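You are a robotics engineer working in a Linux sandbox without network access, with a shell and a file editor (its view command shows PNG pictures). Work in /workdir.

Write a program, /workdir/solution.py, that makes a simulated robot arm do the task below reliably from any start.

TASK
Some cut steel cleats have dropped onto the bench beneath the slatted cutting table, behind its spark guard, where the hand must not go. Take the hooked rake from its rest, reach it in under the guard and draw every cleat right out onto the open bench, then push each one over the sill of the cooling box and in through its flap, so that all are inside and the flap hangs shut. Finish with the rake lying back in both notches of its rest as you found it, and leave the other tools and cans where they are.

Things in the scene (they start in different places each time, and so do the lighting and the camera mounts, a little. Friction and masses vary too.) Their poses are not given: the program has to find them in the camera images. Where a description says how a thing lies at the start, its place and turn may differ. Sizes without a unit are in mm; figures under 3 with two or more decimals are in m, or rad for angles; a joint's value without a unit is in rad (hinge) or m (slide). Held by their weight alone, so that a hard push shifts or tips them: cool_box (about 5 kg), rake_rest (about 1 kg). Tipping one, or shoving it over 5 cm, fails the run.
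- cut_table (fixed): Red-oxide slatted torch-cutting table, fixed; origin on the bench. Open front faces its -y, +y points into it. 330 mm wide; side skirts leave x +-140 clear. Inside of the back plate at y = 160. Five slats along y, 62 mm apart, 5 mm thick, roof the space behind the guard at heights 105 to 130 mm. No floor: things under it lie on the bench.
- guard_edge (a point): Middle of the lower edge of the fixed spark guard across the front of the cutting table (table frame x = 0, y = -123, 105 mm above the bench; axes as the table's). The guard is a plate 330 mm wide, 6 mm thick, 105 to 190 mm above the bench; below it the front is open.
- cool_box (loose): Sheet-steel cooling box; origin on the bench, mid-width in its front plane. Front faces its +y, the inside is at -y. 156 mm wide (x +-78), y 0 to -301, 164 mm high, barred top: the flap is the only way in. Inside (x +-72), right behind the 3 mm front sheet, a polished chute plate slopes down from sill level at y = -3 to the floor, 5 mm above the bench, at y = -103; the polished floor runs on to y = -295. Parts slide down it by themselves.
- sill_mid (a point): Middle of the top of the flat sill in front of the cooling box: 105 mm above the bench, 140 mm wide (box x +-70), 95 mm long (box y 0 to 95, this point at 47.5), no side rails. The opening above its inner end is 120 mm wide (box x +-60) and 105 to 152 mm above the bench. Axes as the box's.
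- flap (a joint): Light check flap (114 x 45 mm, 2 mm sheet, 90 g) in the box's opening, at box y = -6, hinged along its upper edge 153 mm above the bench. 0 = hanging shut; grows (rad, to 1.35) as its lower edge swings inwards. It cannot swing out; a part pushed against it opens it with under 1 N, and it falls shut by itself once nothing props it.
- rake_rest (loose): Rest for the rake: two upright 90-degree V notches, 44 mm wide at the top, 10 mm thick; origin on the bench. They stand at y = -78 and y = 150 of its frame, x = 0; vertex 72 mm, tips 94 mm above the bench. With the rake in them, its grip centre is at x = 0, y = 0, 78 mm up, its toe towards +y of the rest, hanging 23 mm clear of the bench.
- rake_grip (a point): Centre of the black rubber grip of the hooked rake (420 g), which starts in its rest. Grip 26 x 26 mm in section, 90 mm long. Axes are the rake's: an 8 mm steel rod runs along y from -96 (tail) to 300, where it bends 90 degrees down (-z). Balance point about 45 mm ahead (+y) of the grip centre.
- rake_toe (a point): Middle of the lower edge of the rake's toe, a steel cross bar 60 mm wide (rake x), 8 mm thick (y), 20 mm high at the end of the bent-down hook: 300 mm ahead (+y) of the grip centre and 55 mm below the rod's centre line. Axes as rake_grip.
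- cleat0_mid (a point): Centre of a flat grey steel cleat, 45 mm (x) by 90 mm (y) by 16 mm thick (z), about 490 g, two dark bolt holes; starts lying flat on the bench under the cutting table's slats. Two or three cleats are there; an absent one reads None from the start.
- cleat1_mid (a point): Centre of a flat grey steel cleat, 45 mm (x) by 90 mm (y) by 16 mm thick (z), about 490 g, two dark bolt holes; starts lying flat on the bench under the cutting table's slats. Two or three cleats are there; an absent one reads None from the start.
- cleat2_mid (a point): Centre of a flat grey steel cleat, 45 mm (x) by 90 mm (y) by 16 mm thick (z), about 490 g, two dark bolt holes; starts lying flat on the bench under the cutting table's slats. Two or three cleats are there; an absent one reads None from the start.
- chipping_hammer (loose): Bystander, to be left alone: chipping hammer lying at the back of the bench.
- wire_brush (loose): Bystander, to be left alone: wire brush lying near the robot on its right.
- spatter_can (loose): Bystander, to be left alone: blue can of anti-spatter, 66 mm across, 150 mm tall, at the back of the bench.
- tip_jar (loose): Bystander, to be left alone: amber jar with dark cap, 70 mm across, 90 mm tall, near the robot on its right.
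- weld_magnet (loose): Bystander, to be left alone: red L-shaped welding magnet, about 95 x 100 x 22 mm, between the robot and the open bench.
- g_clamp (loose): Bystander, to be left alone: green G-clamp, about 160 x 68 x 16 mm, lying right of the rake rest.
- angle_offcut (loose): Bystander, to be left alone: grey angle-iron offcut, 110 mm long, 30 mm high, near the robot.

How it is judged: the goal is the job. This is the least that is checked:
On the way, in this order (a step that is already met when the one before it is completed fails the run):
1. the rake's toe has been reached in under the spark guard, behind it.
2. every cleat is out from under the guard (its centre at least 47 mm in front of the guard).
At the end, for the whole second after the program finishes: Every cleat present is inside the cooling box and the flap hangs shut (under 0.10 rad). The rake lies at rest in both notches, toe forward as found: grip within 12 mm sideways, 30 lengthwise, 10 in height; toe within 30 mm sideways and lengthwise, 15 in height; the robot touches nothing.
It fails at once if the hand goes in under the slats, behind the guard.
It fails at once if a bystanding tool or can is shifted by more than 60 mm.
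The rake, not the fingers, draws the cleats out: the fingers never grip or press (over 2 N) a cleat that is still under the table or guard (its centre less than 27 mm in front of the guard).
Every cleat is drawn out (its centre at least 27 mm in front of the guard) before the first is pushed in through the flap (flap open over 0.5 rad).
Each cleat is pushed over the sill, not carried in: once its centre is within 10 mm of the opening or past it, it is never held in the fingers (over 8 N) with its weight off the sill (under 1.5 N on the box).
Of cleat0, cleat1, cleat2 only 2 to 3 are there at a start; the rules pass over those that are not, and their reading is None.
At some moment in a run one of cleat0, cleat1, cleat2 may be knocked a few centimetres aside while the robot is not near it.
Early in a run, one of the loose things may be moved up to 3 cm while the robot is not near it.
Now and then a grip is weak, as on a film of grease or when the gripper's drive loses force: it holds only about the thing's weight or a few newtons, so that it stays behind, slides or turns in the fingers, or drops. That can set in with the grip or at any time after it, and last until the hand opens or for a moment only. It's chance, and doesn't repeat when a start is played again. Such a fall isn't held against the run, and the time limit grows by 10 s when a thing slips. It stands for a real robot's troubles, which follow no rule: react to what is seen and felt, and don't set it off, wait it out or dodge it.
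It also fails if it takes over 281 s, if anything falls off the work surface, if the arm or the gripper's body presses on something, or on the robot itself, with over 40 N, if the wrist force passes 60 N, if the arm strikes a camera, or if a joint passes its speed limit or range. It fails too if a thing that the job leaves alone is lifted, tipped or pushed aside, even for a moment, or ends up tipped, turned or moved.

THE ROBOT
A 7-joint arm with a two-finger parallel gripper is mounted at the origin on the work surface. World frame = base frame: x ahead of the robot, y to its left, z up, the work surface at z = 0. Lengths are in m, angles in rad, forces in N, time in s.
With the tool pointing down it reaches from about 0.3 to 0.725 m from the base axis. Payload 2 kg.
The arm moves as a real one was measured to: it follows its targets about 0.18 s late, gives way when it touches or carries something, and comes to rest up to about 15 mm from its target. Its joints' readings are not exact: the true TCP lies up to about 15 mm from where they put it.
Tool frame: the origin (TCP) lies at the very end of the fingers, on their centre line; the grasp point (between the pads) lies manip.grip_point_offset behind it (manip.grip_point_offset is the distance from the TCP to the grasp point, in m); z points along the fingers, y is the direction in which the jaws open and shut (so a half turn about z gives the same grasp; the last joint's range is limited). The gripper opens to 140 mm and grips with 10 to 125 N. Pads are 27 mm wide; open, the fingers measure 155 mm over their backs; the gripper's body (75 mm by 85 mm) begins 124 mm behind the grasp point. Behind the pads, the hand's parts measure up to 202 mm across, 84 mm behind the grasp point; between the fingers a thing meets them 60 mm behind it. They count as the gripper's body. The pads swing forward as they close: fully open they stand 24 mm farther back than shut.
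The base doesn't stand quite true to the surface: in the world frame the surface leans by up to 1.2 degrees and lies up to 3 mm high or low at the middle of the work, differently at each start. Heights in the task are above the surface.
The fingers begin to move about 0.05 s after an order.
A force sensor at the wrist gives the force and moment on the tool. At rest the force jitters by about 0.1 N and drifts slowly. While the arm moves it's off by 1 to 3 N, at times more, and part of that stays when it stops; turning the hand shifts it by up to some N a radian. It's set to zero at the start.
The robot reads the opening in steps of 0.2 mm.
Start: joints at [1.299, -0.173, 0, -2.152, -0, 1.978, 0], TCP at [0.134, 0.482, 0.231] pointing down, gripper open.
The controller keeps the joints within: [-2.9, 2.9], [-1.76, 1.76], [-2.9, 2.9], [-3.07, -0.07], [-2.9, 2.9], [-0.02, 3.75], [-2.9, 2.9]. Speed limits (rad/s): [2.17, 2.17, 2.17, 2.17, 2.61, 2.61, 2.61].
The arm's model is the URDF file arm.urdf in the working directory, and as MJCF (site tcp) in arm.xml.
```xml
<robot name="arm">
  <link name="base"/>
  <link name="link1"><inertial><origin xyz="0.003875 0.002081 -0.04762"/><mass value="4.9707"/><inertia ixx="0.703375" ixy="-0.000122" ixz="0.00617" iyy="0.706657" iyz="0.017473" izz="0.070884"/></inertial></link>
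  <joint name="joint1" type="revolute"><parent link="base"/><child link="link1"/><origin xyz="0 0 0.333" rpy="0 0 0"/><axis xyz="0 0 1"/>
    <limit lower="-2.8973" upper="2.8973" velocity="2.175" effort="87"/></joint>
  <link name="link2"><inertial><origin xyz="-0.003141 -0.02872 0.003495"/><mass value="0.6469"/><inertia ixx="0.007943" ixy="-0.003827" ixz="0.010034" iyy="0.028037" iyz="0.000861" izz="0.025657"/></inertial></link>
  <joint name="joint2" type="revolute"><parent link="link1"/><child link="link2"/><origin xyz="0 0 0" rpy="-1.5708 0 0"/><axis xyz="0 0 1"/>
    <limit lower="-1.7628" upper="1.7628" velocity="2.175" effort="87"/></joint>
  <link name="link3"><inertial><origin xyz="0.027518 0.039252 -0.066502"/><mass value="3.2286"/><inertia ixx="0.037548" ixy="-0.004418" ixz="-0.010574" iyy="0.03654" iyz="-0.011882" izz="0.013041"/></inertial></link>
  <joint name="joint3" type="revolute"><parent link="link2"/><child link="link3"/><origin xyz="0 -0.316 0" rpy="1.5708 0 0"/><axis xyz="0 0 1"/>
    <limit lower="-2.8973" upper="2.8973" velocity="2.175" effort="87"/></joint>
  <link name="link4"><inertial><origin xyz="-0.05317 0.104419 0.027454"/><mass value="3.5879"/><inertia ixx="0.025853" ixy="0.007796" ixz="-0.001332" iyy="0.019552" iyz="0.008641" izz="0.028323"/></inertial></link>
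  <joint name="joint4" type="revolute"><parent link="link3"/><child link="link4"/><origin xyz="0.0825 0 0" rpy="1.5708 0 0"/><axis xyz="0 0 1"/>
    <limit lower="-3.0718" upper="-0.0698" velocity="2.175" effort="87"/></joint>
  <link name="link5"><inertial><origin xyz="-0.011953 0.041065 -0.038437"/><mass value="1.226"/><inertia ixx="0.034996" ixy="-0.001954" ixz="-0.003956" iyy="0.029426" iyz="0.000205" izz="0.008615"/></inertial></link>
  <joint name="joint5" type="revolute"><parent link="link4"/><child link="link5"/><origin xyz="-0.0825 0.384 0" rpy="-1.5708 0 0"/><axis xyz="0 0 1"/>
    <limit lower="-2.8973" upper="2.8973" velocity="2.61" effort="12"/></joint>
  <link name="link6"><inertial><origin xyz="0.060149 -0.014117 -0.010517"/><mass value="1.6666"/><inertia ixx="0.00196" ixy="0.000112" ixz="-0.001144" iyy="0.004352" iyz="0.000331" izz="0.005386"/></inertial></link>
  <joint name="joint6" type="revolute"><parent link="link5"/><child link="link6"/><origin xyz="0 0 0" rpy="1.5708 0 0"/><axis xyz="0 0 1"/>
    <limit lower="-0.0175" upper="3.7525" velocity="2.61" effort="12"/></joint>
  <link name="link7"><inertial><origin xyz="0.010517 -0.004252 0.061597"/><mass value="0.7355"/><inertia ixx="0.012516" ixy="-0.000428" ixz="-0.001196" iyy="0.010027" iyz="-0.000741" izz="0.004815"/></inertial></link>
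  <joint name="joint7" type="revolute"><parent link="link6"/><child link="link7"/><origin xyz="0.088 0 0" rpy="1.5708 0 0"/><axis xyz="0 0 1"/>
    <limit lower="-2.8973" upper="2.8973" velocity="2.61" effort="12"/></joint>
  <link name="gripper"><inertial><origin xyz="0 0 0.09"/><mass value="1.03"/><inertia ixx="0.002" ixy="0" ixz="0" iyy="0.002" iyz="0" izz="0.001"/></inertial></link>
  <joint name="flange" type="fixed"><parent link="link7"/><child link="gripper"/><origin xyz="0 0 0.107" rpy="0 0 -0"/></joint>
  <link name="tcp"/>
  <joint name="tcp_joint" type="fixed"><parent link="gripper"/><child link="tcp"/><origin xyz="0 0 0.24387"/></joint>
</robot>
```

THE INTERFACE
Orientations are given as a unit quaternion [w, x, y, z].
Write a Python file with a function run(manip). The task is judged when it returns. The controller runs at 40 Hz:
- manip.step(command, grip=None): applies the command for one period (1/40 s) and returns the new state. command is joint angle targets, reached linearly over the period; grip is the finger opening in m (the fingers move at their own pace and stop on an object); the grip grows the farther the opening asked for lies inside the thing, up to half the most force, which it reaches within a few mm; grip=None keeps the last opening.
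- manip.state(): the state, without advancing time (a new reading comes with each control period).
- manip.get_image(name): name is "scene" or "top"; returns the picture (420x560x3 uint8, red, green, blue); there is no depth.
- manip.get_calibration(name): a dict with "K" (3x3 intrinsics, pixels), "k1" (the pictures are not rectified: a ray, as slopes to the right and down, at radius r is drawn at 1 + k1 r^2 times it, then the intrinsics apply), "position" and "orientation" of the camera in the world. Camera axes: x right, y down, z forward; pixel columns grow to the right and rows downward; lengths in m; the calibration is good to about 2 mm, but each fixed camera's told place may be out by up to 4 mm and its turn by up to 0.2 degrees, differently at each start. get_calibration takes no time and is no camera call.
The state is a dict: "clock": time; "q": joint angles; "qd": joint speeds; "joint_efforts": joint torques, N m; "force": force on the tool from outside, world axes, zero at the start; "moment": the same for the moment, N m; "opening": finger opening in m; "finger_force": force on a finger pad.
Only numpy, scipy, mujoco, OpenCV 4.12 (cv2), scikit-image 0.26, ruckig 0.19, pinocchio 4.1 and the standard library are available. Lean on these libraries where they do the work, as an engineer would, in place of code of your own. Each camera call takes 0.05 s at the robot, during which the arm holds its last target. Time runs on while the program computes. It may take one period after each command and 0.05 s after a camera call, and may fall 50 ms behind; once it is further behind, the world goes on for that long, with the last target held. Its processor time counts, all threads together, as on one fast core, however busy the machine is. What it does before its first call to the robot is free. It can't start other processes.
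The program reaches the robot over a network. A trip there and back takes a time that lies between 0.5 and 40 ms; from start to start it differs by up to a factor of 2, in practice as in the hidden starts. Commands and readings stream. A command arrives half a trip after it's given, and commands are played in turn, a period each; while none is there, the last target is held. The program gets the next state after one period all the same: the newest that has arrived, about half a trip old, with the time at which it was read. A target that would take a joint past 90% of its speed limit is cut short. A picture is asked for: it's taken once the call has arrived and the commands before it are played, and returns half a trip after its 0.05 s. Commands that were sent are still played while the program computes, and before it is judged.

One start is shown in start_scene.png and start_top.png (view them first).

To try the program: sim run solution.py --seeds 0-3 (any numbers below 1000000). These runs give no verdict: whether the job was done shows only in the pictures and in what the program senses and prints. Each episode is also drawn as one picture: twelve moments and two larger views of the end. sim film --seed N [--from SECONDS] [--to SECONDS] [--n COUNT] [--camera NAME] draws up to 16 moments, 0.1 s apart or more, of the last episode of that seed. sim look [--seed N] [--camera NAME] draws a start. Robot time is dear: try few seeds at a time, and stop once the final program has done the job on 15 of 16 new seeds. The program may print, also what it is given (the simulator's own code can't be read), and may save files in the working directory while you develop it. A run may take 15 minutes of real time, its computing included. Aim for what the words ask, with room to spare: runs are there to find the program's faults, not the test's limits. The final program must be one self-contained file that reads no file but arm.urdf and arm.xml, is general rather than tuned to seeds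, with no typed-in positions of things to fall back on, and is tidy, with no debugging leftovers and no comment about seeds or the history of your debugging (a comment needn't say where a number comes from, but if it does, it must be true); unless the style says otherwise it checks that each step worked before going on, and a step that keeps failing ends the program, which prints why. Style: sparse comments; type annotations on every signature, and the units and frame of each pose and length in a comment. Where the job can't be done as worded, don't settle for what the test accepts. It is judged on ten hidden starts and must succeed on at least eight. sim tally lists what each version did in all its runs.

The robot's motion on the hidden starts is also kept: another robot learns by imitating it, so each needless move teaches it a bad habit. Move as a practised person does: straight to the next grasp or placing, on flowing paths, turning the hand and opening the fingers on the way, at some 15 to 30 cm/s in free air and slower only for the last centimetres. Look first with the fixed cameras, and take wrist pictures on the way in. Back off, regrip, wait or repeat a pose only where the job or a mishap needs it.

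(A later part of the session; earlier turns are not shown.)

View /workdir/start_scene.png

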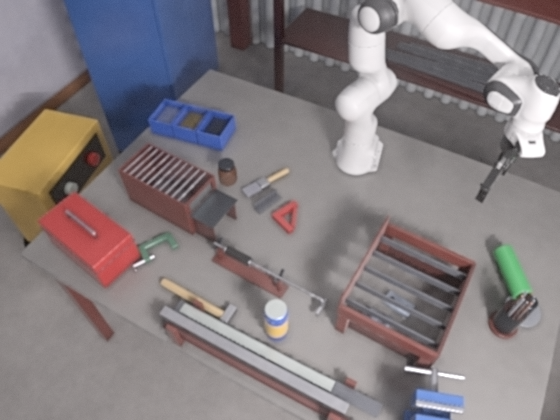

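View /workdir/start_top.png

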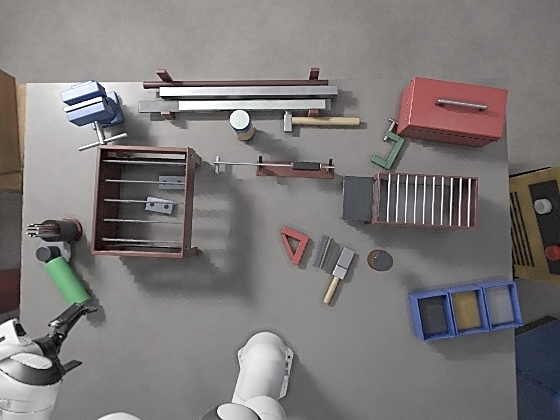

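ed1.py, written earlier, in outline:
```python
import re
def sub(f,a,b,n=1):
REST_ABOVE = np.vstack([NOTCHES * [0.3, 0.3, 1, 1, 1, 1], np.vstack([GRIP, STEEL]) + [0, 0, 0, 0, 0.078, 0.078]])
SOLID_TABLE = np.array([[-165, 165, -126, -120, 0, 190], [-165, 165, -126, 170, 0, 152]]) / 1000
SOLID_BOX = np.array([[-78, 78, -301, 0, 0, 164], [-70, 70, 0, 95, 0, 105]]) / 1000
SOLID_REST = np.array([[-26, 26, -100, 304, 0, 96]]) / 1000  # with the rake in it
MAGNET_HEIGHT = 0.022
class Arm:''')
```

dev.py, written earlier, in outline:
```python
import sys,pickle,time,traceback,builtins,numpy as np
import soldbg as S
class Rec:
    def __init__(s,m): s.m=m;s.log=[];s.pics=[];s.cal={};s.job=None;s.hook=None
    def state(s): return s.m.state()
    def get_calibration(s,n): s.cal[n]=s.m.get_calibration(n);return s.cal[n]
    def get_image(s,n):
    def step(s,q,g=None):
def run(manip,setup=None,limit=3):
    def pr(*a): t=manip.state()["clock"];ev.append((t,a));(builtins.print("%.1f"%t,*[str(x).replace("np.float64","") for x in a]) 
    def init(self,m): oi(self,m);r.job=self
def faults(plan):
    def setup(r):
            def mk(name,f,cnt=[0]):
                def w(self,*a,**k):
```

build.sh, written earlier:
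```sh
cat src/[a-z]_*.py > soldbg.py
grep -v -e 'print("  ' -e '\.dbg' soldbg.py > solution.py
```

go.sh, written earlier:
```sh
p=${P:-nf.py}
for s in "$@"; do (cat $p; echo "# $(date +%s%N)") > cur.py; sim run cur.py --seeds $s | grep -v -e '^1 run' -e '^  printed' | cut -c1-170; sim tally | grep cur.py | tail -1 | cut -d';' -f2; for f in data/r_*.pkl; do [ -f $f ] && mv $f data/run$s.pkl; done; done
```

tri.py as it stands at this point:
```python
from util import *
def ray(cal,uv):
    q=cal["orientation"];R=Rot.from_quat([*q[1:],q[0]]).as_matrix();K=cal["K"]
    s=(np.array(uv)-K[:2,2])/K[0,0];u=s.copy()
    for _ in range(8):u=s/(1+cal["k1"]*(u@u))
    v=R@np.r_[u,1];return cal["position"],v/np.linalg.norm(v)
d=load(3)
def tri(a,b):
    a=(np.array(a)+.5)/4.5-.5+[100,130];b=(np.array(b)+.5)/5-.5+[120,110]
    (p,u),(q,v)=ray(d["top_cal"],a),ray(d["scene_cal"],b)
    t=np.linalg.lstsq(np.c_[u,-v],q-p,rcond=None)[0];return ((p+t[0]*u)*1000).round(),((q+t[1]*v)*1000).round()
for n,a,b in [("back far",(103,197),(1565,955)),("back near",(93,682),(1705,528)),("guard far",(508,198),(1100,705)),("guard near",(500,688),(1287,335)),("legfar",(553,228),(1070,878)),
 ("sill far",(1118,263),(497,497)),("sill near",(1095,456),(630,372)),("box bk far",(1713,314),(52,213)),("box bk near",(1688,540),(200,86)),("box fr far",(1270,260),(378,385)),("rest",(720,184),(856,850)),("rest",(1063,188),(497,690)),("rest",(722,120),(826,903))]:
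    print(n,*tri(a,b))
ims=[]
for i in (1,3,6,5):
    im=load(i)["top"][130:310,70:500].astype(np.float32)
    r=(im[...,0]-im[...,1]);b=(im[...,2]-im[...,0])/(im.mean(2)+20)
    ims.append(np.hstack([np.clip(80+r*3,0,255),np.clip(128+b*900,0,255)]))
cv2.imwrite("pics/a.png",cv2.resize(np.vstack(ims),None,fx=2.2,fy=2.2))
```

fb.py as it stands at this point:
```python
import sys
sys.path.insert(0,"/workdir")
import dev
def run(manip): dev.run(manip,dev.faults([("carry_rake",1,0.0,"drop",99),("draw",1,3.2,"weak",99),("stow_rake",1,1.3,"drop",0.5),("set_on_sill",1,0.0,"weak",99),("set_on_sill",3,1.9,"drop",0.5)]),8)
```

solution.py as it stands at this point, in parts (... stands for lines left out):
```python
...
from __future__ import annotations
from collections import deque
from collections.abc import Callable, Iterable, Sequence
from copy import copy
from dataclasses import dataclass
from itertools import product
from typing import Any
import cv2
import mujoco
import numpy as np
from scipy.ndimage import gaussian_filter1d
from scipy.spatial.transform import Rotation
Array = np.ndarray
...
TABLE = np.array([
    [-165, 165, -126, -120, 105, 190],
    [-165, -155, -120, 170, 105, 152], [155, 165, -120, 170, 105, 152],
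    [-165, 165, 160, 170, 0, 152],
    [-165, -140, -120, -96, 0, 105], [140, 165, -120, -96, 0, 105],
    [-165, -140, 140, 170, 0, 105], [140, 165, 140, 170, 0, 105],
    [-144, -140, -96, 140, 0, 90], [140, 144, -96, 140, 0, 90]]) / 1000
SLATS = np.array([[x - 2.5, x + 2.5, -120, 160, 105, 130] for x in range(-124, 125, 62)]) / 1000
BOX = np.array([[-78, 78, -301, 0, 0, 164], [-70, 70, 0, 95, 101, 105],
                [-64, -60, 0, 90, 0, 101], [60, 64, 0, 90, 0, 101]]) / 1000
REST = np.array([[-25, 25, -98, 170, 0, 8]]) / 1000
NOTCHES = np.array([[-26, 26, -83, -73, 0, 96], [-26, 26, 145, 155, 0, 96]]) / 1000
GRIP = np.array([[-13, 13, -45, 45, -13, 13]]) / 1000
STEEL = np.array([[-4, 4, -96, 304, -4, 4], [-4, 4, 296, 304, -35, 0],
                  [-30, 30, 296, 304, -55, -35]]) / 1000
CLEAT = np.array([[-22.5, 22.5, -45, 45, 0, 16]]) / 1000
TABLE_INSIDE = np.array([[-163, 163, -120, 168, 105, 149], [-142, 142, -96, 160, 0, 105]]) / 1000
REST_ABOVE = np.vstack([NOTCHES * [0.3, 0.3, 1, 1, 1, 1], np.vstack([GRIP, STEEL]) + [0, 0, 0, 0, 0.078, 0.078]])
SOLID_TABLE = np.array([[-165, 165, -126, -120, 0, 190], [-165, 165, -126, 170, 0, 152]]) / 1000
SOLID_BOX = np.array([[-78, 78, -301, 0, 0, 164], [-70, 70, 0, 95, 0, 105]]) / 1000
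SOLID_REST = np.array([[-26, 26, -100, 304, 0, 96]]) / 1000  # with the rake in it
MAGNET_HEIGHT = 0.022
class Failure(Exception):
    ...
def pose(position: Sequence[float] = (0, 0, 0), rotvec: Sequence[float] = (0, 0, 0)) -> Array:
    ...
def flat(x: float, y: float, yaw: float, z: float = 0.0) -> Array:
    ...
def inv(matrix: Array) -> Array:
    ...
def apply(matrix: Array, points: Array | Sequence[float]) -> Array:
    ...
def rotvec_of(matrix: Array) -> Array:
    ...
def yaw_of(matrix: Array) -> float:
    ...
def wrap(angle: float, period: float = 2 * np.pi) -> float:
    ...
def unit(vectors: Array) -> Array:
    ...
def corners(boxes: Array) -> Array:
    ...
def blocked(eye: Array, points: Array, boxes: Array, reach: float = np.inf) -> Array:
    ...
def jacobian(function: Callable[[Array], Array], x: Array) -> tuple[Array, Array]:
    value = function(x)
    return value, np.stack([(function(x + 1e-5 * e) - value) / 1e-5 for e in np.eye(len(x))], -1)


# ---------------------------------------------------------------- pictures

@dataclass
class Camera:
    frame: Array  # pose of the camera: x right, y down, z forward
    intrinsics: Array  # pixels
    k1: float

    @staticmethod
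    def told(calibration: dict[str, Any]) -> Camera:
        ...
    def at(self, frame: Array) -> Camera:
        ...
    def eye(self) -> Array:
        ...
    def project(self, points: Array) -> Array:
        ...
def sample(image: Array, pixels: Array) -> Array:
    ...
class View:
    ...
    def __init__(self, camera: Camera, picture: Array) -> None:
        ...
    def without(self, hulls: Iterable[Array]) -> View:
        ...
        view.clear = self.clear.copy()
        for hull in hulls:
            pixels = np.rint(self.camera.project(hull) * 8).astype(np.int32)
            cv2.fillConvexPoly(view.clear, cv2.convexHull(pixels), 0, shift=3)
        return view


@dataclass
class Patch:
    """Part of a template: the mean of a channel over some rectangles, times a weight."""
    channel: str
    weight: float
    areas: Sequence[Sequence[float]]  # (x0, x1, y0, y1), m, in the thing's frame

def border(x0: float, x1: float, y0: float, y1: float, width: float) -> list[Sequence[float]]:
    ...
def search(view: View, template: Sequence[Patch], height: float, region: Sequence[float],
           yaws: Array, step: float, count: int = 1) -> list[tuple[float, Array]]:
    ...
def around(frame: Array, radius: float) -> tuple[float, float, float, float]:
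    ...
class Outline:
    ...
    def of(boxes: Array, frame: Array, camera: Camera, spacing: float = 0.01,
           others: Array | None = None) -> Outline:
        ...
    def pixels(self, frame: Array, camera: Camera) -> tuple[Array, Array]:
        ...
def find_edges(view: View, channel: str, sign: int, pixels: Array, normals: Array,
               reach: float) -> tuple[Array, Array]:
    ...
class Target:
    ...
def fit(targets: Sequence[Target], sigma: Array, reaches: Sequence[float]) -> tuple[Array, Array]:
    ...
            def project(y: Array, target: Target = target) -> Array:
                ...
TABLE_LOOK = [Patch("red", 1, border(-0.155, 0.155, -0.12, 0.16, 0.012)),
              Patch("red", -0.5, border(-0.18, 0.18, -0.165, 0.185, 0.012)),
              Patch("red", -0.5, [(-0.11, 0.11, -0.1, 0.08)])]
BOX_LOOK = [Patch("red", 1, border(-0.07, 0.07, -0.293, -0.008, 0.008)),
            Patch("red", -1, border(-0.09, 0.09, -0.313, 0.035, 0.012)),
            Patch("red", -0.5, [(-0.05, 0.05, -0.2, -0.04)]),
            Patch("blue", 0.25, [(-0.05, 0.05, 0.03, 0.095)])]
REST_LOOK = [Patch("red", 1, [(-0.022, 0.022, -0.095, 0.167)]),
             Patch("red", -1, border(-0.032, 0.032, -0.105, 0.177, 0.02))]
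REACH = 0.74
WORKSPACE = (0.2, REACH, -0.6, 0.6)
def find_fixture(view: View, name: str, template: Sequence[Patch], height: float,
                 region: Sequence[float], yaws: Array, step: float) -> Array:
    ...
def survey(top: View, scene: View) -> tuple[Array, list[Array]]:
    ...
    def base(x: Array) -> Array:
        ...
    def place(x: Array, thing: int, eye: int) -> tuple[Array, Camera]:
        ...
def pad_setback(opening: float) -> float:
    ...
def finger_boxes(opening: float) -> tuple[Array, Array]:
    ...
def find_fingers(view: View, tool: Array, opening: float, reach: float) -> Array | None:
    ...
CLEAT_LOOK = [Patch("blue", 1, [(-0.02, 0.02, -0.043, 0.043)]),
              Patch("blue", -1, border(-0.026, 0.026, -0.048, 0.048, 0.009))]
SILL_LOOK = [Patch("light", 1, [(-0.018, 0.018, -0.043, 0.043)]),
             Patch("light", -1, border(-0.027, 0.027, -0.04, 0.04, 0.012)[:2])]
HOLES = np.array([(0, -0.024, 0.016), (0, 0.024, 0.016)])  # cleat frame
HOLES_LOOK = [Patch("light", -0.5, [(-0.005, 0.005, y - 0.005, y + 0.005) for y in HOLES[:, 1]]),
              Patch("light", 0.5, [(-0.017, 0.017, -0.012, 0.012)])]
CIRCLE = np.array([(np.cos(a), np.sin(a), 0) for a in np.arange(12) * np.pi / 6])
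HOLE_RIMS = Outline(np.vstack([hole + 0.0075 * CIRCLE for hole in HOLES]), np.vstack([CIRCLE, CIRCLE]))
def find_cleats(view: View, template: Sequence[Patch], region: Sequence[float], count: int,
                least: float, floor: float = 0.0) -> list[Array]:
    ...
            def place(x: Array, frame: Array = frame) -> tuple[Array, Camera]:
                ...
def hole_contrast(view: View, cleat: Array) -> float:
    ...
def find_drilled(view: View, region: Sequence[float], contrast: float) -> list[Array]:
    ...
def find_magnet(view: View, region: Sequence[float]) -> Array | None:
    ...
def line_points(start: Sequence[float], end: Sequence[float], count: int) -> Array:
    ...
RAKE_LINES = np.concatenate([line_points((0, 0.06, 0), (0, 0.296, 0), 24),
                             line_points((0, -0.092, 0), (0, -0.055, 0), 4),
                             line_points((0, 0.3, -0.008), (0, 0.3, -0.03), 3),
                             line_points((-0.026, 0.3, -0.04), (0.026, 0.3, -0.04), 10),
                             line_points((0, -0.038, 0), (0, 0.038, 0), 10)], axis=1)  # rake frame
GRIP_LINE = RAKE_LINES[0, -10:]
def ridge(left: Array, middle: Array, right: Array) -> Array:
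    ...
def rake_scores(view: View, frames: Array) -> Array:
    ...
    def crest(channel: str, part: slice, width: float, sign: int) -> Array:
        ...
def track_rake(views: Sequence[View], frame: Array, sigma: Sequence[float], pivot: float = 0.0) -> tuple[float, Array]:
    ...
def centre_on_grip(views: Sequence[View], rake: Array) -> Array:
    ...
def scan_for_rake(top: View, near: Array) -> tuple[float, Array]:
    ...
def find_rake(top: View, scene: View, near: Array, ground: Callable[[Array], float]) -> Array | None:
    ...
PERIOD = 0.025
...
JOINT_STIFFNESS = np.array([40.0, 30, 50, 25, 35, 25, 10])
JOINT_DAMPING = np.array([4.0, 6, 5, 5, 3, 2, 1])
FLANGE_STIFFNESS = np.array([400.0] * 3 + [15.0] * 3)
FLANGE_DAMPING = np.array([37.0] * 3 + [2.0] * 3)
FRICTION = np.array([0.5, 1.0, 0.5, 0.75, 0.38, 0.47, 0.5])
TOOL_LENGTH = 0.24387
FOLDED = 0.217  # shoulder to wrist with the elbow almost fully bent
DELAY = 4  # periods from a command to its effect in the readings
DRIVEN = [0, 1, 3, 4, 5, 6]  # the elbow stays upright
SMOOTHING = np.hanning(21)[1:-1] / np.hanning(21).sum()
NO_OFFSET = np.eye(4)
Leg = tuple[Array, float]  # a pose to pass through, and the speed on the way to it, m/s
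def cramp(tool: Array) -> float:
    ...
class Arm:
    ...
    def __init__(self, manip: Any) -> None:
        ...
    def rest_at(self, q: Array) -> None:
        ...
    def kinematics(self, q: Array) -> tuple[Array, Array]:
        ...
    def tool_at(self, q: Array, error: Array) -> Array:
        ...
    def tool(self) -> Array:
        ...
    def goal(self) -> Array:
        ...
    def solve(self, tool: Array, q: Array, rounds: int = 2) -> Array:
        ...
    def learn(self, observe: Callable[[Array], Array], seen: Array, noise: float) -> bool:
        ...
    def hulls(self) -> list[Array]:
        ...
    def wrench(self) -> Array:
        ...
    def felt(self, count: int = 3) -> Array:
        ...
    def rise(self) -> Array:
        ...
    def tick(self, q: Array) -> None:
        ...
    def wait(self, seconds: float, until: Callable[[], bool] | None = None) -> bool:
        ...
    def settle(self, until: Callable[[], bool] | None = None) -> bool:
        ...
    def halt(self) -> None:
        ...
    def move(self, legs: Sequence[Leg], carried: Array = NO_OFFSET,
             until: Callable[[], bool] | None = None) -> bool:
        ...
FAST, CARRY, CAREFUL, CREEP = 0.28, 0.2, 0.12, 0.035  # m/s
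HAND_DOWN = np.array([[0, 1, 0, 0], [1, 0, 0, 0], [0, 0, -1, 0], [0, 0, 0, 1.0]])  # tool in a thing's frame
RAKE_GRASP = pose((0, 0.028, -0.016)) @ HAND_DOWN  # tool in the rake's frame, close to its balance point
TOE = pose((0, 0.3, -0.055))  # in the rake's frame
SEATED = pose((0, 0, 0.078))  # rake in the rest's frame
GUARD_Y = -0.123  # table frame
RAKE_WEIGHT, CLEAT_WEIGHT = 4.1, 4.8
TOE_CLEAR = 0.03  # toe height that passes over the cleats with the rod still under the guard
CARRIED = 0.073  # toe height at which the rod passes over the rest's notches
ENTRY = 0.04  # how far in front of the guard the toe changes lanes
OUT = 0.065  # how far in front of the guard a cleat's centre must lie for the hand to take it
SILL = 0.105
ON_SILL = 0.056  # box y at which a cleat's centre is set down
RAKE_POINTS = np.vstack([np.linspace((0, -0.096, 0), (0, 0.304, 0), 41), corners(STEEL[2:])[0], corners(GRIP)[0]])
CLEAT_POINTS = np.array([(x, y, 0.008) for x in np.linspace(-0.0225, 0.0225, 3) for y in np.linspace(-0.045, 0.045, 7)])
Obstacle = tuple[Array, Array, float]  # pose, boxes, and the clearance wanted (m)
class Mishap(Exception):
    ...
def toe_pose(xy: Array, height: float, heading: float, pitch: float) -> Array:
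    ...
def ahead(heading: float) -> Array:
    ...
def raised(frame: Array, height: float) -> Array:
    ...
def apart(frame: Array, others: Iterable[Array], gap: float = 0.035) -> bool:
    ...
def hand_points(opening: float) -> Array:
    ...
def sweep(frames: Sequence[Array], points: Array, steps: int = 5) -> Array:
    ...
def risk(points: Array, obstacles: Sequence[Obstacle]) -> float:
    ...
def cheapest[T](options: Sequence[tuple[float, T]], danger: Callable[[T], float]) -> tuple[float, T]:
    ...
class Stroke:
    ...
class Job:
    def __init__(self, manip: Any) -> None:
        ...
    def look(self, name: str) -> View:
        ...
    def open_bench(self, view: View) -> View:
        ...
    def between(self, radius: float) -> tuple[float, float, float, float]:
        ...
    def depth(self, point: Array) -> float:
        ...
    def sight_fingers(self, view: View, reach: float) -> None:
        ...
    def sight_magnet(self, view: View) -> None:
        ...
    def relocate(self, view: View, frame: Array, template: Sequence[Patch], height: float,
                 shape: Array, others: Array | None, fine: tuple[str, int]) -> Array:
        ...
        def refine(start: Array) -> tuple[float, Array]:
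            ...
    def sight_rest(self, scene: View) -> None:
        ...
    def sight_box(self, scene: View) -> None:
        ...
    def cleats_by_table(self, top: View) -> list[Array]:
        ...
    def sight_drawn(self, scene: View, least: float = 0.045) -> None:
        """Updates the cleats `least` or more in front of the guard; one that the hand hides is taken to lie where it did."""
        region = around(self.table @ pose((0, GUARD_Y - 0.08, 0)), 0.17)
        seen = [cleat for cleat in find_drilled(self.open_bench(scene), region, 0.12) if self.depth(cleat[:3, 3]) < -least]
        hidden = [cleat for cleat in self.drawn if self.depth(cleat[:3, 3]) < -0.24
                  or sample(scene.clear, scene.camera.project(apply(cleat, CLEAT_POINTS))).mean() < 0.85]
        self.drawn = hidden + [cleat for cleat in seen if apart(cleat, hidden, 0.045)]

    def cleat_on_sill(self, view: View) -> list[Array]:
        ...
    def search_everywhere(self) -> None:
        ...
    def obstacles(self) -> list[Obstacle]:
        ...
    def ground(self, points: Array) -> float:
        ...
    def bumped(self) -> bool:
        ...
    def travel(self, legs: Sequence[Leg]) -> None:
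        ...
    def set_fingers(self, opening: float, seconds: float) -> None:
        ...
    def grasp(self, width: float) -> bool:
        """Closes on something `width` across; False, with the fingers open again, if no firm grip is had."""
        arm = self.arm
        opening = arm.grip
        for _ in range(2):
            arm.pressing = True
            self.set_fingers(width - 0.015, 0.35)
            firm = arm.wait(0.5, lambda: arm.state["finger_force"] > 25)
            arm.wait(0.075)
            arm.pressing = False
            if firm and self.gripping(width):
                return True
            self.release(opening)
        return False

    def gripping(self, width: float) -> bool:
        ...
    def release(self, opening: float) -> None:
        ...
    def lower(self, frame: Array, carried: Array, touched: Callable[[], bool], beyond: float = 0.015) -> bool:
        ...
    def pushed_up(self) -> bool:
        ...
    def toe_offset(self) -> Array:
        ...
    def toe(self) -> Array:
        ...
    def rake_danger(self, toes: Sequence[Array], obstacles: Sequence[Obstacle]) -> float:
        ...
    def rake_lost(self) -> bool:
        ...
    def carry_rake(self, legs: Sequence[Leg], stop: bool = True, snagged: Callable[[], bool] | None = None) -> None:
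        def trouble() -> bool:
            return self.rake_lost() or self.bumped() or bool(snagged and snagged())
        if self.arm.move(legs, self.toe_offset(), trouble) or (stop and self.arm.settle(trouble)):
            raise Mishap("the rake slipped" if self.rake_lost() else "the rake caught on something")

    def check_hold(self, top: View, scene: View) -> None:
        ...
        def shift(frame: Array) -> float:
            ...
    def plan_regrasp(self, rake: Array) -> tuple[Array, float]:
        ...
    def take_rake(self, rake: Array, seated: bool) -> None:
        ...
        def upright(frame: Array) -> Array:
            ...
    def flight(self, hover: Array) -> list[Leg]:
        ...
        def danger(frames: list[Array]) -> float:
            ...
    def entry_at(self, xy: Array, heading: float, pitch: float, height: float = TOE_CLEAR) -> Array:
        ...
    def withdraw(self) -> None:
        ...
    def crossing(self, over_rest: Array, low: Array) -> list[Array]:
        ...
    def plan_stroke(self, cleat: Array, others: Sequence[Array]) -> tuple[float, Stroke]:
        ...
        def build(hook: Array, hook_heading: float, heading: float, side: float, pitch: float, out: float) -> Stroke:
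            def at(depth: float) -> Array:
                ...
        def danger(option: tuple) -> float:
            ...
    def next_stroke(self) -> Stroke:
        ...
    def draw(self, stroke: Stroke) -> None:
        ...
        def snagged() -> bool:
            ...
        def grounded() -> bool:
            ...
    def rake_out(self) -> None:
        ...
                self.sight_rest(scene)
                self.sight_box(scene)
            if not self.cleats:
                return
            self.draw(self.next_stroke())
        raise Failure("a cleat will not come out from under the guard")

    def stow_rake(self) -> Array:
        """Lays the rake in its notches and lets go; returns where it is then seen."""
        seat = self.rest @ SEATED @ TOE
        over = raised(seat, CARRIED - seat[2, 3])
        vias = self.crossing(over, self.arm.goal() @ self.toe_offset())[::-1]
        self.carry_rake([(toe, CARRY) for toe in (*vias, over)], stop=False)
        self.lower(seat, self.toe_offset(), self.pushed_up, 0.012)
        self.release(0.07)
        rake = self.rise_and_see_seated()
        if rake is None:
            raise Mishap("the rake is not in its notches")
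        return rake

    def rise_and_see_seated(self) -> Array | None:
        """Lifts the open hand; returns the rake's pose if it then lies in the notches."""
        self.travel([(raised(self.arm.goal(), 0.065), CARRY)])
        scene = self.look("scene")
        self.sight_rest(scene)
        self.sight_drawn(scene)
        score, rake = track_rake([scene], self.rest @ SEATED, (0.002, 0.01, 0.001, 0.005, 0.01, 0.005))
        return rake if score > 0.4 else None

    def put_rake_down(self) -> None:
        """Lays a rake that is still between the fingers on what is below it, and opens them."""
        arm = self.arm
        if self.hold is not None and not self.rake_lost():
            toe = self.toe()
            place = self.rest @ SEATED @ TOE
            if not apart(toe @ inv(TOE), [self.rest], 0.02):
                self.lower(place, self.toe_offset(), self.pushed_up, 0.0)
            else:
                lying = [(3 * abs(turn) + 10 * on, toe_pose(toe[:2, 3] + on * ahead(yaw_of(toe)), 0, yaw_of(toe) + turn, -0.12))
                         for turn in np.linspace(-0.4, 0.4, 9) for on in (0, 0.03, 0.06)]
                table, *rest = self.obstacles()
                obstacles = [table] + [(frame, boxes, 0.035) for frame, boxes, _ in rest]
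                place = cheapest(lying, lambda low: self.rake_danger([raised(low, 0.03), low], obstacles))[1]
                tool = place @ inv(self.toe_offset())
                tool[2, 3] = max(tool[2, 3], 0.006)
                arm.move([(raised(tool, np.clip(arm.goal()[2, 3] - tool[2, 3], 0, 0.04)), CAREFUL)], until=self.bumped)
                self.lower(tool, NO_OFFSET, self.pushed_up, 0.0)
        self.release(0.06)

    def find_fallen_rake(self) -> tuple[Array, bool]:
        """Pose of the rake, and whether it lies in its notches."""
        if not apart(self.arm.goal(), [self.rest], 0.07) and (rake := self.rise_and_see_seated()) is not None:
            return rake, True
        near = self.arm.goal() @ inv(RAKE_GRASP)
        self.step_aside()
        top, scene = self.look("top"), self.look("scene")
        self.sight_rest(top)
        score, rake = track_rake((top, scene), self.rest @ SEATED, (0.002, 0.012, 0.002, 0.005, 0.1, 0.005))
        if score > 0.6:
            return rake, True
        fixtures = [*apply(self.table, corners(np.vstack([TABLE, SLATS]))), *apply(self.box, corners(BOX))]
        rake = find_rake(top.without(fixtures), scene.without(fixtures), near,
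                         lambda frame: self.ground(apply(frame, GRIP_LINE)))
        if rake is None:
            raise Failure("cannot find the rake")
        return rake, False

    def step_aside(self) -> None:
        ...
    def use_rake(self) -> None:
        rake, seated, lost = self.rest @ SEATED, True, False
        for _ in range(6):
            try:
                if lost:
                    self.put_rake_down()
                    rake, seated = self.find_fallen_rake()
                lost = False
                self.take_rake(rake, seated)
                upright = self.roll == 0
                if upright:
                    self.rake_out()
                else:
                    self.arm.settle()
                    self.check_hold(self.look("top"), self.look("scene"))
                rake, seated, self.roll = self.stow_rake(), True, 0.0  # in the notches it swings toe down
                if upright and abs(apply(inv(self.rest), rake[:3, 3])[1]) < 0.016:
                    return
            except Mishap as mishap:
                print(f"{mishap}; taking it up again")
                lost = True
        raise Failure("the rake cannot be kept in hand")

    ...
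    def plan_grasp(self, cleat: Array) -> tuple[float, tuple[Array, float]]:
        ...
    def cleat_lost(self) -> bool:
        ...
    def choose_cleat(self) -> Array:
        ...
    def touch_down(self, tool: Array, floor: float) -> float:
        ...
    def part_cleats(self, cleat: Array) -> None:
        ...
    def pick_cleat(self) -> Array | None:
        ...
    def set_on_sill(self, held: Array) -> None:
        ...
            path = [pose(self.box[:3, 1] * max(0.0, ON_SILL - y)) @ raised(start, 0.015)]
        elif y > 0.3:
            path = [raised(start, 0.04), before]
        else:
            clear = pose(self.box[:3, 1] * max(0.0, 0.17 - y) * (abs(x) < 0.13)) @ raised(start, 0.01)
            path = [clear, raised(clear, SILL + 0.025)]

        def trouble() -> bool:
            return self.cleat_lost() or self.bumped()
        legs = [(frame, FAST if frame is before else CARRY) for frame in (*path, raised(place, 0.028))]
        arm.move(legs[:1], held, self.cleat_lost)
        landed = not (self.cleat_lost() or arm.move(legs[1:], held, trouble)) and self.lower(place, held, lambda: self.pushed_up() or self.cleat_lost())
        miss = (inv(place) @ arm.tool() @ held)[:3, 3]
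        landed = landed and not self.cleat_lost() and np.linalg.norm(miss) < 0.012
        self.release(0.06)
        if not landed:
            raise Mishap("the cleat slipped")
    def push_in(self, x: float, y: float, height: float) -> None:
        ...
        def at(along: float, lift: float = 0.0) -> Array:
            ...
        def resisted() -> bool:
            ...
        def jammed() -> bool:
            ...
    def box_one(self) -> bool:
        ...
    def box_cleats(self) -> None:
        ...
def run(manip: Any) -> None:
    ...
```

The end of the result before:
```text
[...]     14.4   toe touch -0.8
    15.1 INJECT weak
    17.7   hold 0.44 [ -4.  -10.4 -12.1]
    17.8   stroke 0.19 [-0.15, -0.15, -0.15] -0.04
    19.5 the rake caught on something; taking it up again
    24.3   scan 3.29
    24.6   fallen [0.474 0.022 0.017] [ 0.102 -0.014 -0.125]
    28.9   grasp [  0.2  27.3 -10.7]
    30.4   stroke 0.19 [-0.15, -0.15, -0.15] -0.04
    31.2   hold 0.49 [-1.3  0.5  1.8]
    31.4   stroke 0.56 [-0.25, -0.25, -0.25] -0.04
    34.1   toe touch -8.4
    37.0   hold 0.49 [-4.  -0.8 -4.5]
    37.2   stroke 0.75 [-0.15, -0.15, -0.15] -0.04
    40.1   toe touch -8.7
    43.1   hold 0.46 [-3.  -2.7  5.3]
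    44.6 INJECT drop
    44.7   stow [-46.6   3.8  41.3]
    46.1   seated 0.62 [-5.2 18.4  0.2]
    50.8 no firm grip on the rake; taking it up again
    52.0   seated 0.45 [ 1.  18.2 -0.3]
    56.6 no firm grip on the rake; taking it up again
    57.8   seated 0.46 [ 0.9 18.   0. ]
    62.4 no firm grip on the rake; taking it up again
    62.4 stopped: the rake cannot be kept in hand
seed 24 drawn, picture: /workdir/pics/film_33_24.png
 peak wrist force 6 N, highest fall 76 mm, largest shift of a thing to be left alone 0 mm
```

```bash
cd /workdir && python plot.py 24 42 57 a; sim film --seed 24 --from 43 --to 51 --n 12 --camera top
```

View /workdir/pics/a.png

```text
picture: /workdir/pics/part_1_24.png
```

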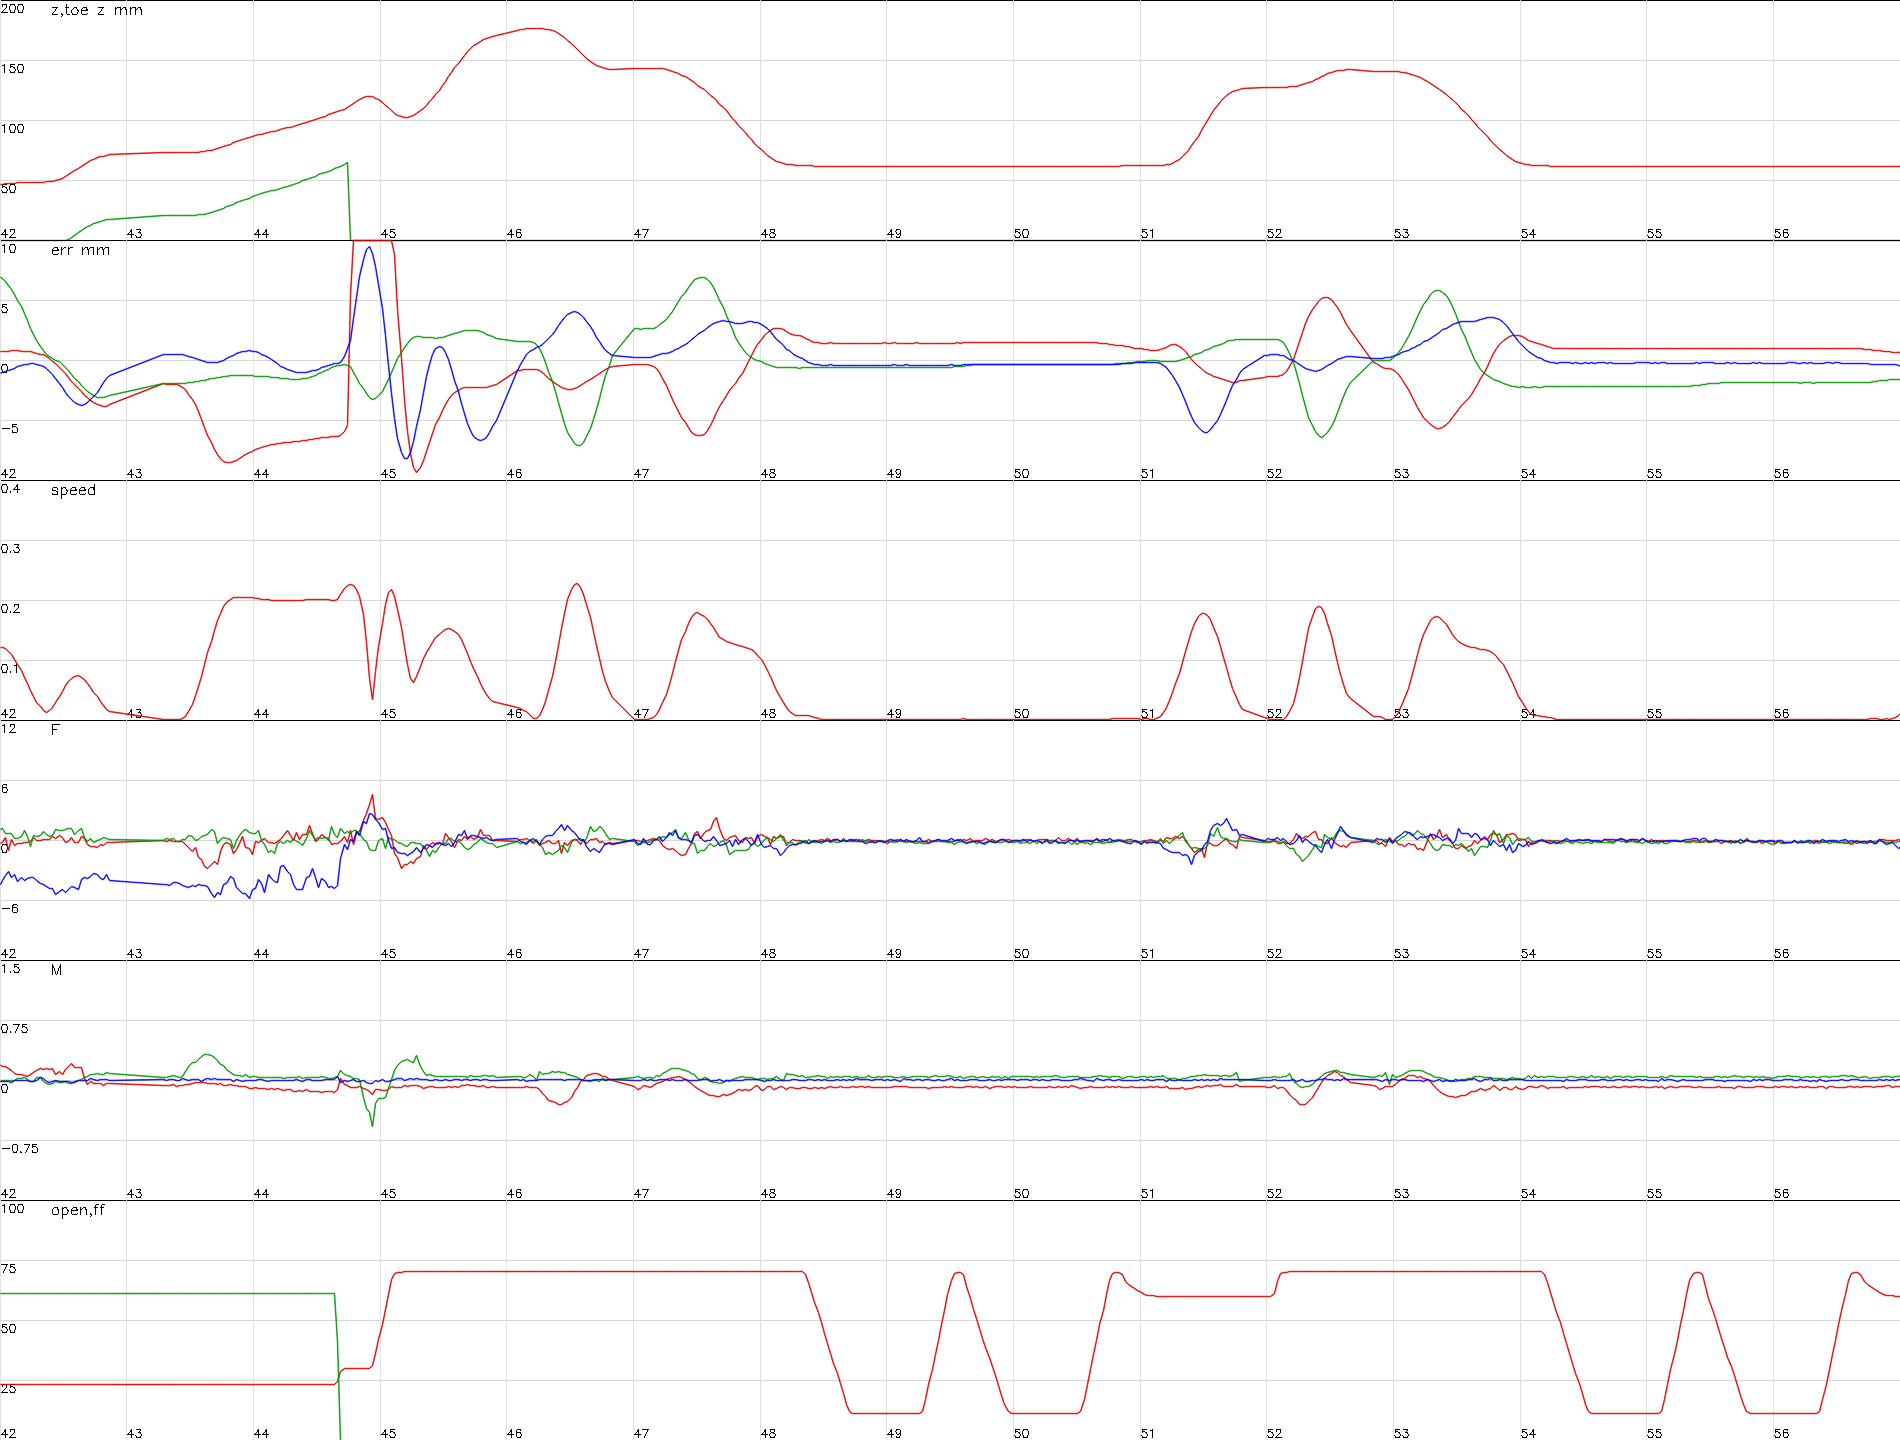

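```bash
cd /workdir && cat > ed6.py <<'E'
from ed1 import *
s=open(D).read();i=s.index("    def stow_rake");j=s.index("    def put_rake_down")
s=s[:i]+'''    def stow_rake(self) -> Array:
        """Lays the rake in its notches and lets go; returns where it is then seen."""
        seat = self.rest @ SEATED @ TOE
        over = raised(seat, CARRIED - seat[2, 3])
        vias = self.crossing(over, self.arm.goal() @ self.toe_offset())[::-1]
        self.carry_rake([(toe, CARRY) for toe in (*vias, over)], stop=False)
        self.lower(seat, self.toe_offset(), self.pushed_up, 0.012)
        print("  stow", ((self.toe() - seat)[:3, 3] * 1000).round(1))
        if not near(self.toe(), [seat], 0.015):
            raise Mishap("the rake did not get to its rest")
        self.release(0.07)
        self.travel([(raised(self.arm.goal(), 0.065), CARRY)])
        top, scene = self.look("top"), self.look("scene")
        self.sight_drawn(scene)
        rake = self.seated_rake(top, scene)
        if rake is None:
            raise Mishap("the rake is not in its notches")
        return rake

    def seated_rake(self, top: View, scene: View) -> Array | None:
        """The rake's pose if both cameras show it lying in the notches."""
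        self.sight_rest(scene)
        rake = track_rake((top, scene), self.rest @ SEATED, (0.002, 0.012, 0.001, 0.005, 0.01, 0.005))[1]
        matches = [rake_scores(view, rake[None])[0] / max(0.2, unhidden(view, apply(rake, RAKE_LINES[0])))
                   for view in (top, scene)]
        print("  seated", np.array(matches), ((inv(self.rest @ SEATED) @ rake)[:3, 3] * 1000).round(1))
        return rake if matches[0] > 0.45 and matches[1] > 0.35 else None

'''+s[j:]
s=s.replace("if not near(self.toe(), [seat], 0.015):","if apart(self.toe(), [seat], 0.015):")
open(D,"w").write(s)
sub(D,'''        if not apart(self.arm.goal(), [self.rest], 0.07) and (rake := self.rise_and_see_seated()) is not None:
            return rake, True
        near = self.arm.goal() @ inv(RAKE_GRASP)
        self.step_aside()
        top, scene = self.look("top"), self.look("scene")
        self.sight_rest(top)
        score, rake = track_rake((top, scene), self.rest @ SEATED, (0.002, 0.012, 0.002, 0.005, 0.1, 0.005))
        if score > 0.6:
            return rake, True
''','''        near = self.arm.goal() @ inv(RAKE_GRASP)
        if not apart(near, [self.rest], 0.04):
            self.travel([(raised(self.arm.goal(), max(0.0, 0.13 - self.arm.goal()[2, 3])), CARRY)])
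            if (rake := self.seated_rake(self.look("top"), self.look("scene"))) is not None:
                return rake, True
        self.step_aside()
        top, scene = self.look("top"), self.look("scene")
        if (rake := self.seated_rake(top, scene)) is not None:
            return rake, True
''')
sub(D,"sample(scene.clear, scene.camera.project(apply(cleat, CLEAT_POINTS))).mean() < 0.85","unhidden(scene, apply(cleat, CLEAT_POINTS)) < 0.85")
sub(B,'''@dataclass
class Patch:''','''def unhidden(view: View, points: Array) -> float:
    return float(sample(view.clear, view.camera.project(points)).mean())


@dataclass
class Patch:''')
sub(D,'''            if firm and self.gripping(width):
                return True
            self.release(opening)
''','''            found = self.gripping(width)
            if firm and found:
                return True
            self.release(opening)
            if not found:
                break
''')
sub(D,'''        def trouble() -> bool:
            return self.rake_lost() or self.bumped() or bool(snagged and snagged())
        if self.arm.move(legs, self.toe_offset(), trouble) or (stop and self.arm.settle(trouble)):
            raise Mishap("the rake slipped" if self.rake_lost() else "the rake caught on something")
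''','''        def slipping() -> bool:
            return self.rake_lost() or self.arm.state["finger_force"] < 12

        def trouble() -> bool:
            return slipping() or self.bumped() or bool(snagged and snagged())
        if self.arm.move(legs, self.toe_offset(), trouble) or (stop and self.arm.settle(trouble)):
            raise Mishap("the rake slipped" if slipping() else "the rake caught on something")
''')
sub(D,"for _ in range(6):\n            try:\n                if lost","for _ in range(8):\n            try:\n                if lost")
E
python ed6.py; sh build.sh
python - <<'E'
import pickle,numpy as np
for k in(20,21,22,23):
    L=pickle.load(open(f"/workdir/data/run{k}.pkl","rb"))["log"];print(min(l["s"]["finger_force"] for l in L if l["hold"] is not None))
E
mk(){ printf 'import sys\nsys.path.insert(0,"/workdir")\nimport dev\ndef run(manip): dev.run(manip,dev.faults(%s),8)\n' "$2" > $1; }
mk fb.py '[("draw",1,3.2,"weak",99),("stow_rake",1,1.3,"drop",0.5),("set_on_sill",1,0.0,"weak",99),("set_on_sill",3,1.9,"drop",0.5)]'
P=fb.py sh go.sh 24
```

```text
60.99493680106207
61.013014539539654
21.28110498189926
61.00376124521134
seed 24: ran (112.08 s, 4.48 s of it while the program computed)
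  peaks (forces smoothed over 0.04 s; joint_speed as a share of its limit): {'wrist_N': 12.57, 'joint_speed': 0.47}
    5.6   grasp [  0.5  26.  -17.9]
    6.0   stroke 0.08 [-0.05, -0.05, -0.05] -0.21
    7.2   hold 0.51 [-3.8  3.3 -6.8]
    7.3   stroke 0.08 [-0.05, -0.05, -0.05] -0.21
    9.8   toe touch -1.4
    10.5 INJECT weak
    10.6 the rake slipped; taking it up again
    15.5   seated [0.416 0.072] [  5.2 -36.6   0.9]
    15.9   scan 2.97
    16.2   fallen [0.591 0.099 0.018] [ 0.125  0.005 -0.013]
    20.8   grasp [  0.5  27.4 -10.6]
    22.9   stroke 0.03 [-0.05, -0.05, -0.05] -0.04
    23.7   hold 0.45 [ 0.6 -5.3 -5.5]
    23.8   stroke 0.03 [-0.05, -0.05, -0.05] -0.04
    26.1   toe touch -2.9
    28.9   hold 0.45 [ 2.1 -6.7 -2.1]
    29.0   stroke 0.19 [-0.15, -0.15, -0.15] -0.04
    32.0   toe touch -2.4
    35.1   hold 0.49 [ 1.5  2.8 -7.1]
    35.2   stroke 0.09 [-0.1, -0.1, -0.1] -0.04
    37.9   toe touch -2.5
    41.0   hold 0.47 [ 1.3  2.4 -0.2]
    42.4 INJECT drop
    42.5   stow [-41.    3.5  42.9]
    42.5 the rake did not get to its rest; taking it up again
    46.5   seated [0.476 0.054] [  4.3 -10.1   0.8]
    46.9   scan 3.35
    47.3   fallen [ 0.587 -0.097  0.019] [ 0.124 -0.023 -0.422]
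    51.1   grasp [  0.2  26.8 -10.5]
    52.8   hold 0.48 [-0.9  4.3 -0.4]
    54.5   stow [ 1.8 -1.1  0.2]
    56.0   seated [0.61  0.767] [ 1.5 -2.5 -0.3]
    57.7   pick 0.0 [0.6 0.4] 0.07
    59.2   touch -2.4
    59.8 INJECT weak
    62.7   sill [ 2.1 -1.   1.5]
    65.4   drag 25 True
    67.8   pick 0.85 [ 0.  -0.1] 0.07
    69.2   touch 0.1
    72.6   sill [ 1.5 -1.   2.2]
    75.3   drag 23 True
    77.7 the cleat is gone; looking again
    80.6   on sill [0.057] []
    80.7   everywhere [(0.98, 0.53), (0.81, -0.37), (0.54, 0.02)]
    83.4 the cleat is gone; looking again
    86.3   on sill [0.054] []
    86.4   everywhere [(0.99, 0.5), (0.81, -0.44), (0.55, -0.01)]
    89.1 the cleat is gone; looking again
    92.1   on sill [0.056] []
    92.2   everywhere [(0.99, 0.52), (0.81, -0.47), (0.53, -0.12)]
    94.8   pick 0.0 [5.1 1.2] 0.07
    96.2   touch -0.2
    98.7 INJECT drop
    98.9   sill [-1.4 65.3 35.8]
    99.2 the cleat slipped; looking again
    100.9   on sill [0.06] []
    101.0   everywhere [(1.21, 0.75), (0.81, -0.44), (0.54, -0.02)]
    102.7   pick 2.56 [0. 0.] 0.07
    103.9   touch 0.9
    106.8   sill [ 1.4 -1.4  0.1]
    109.3   drag 26 True
    110.4   on sill [0.069] []
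    110.4 done
seed 24 drawn, picture: /workdir/pics/film_34_24.png
 peak wrist force 13 N, highest fall 72 mm, largest shift of a thing to be left alone 0 mm
```

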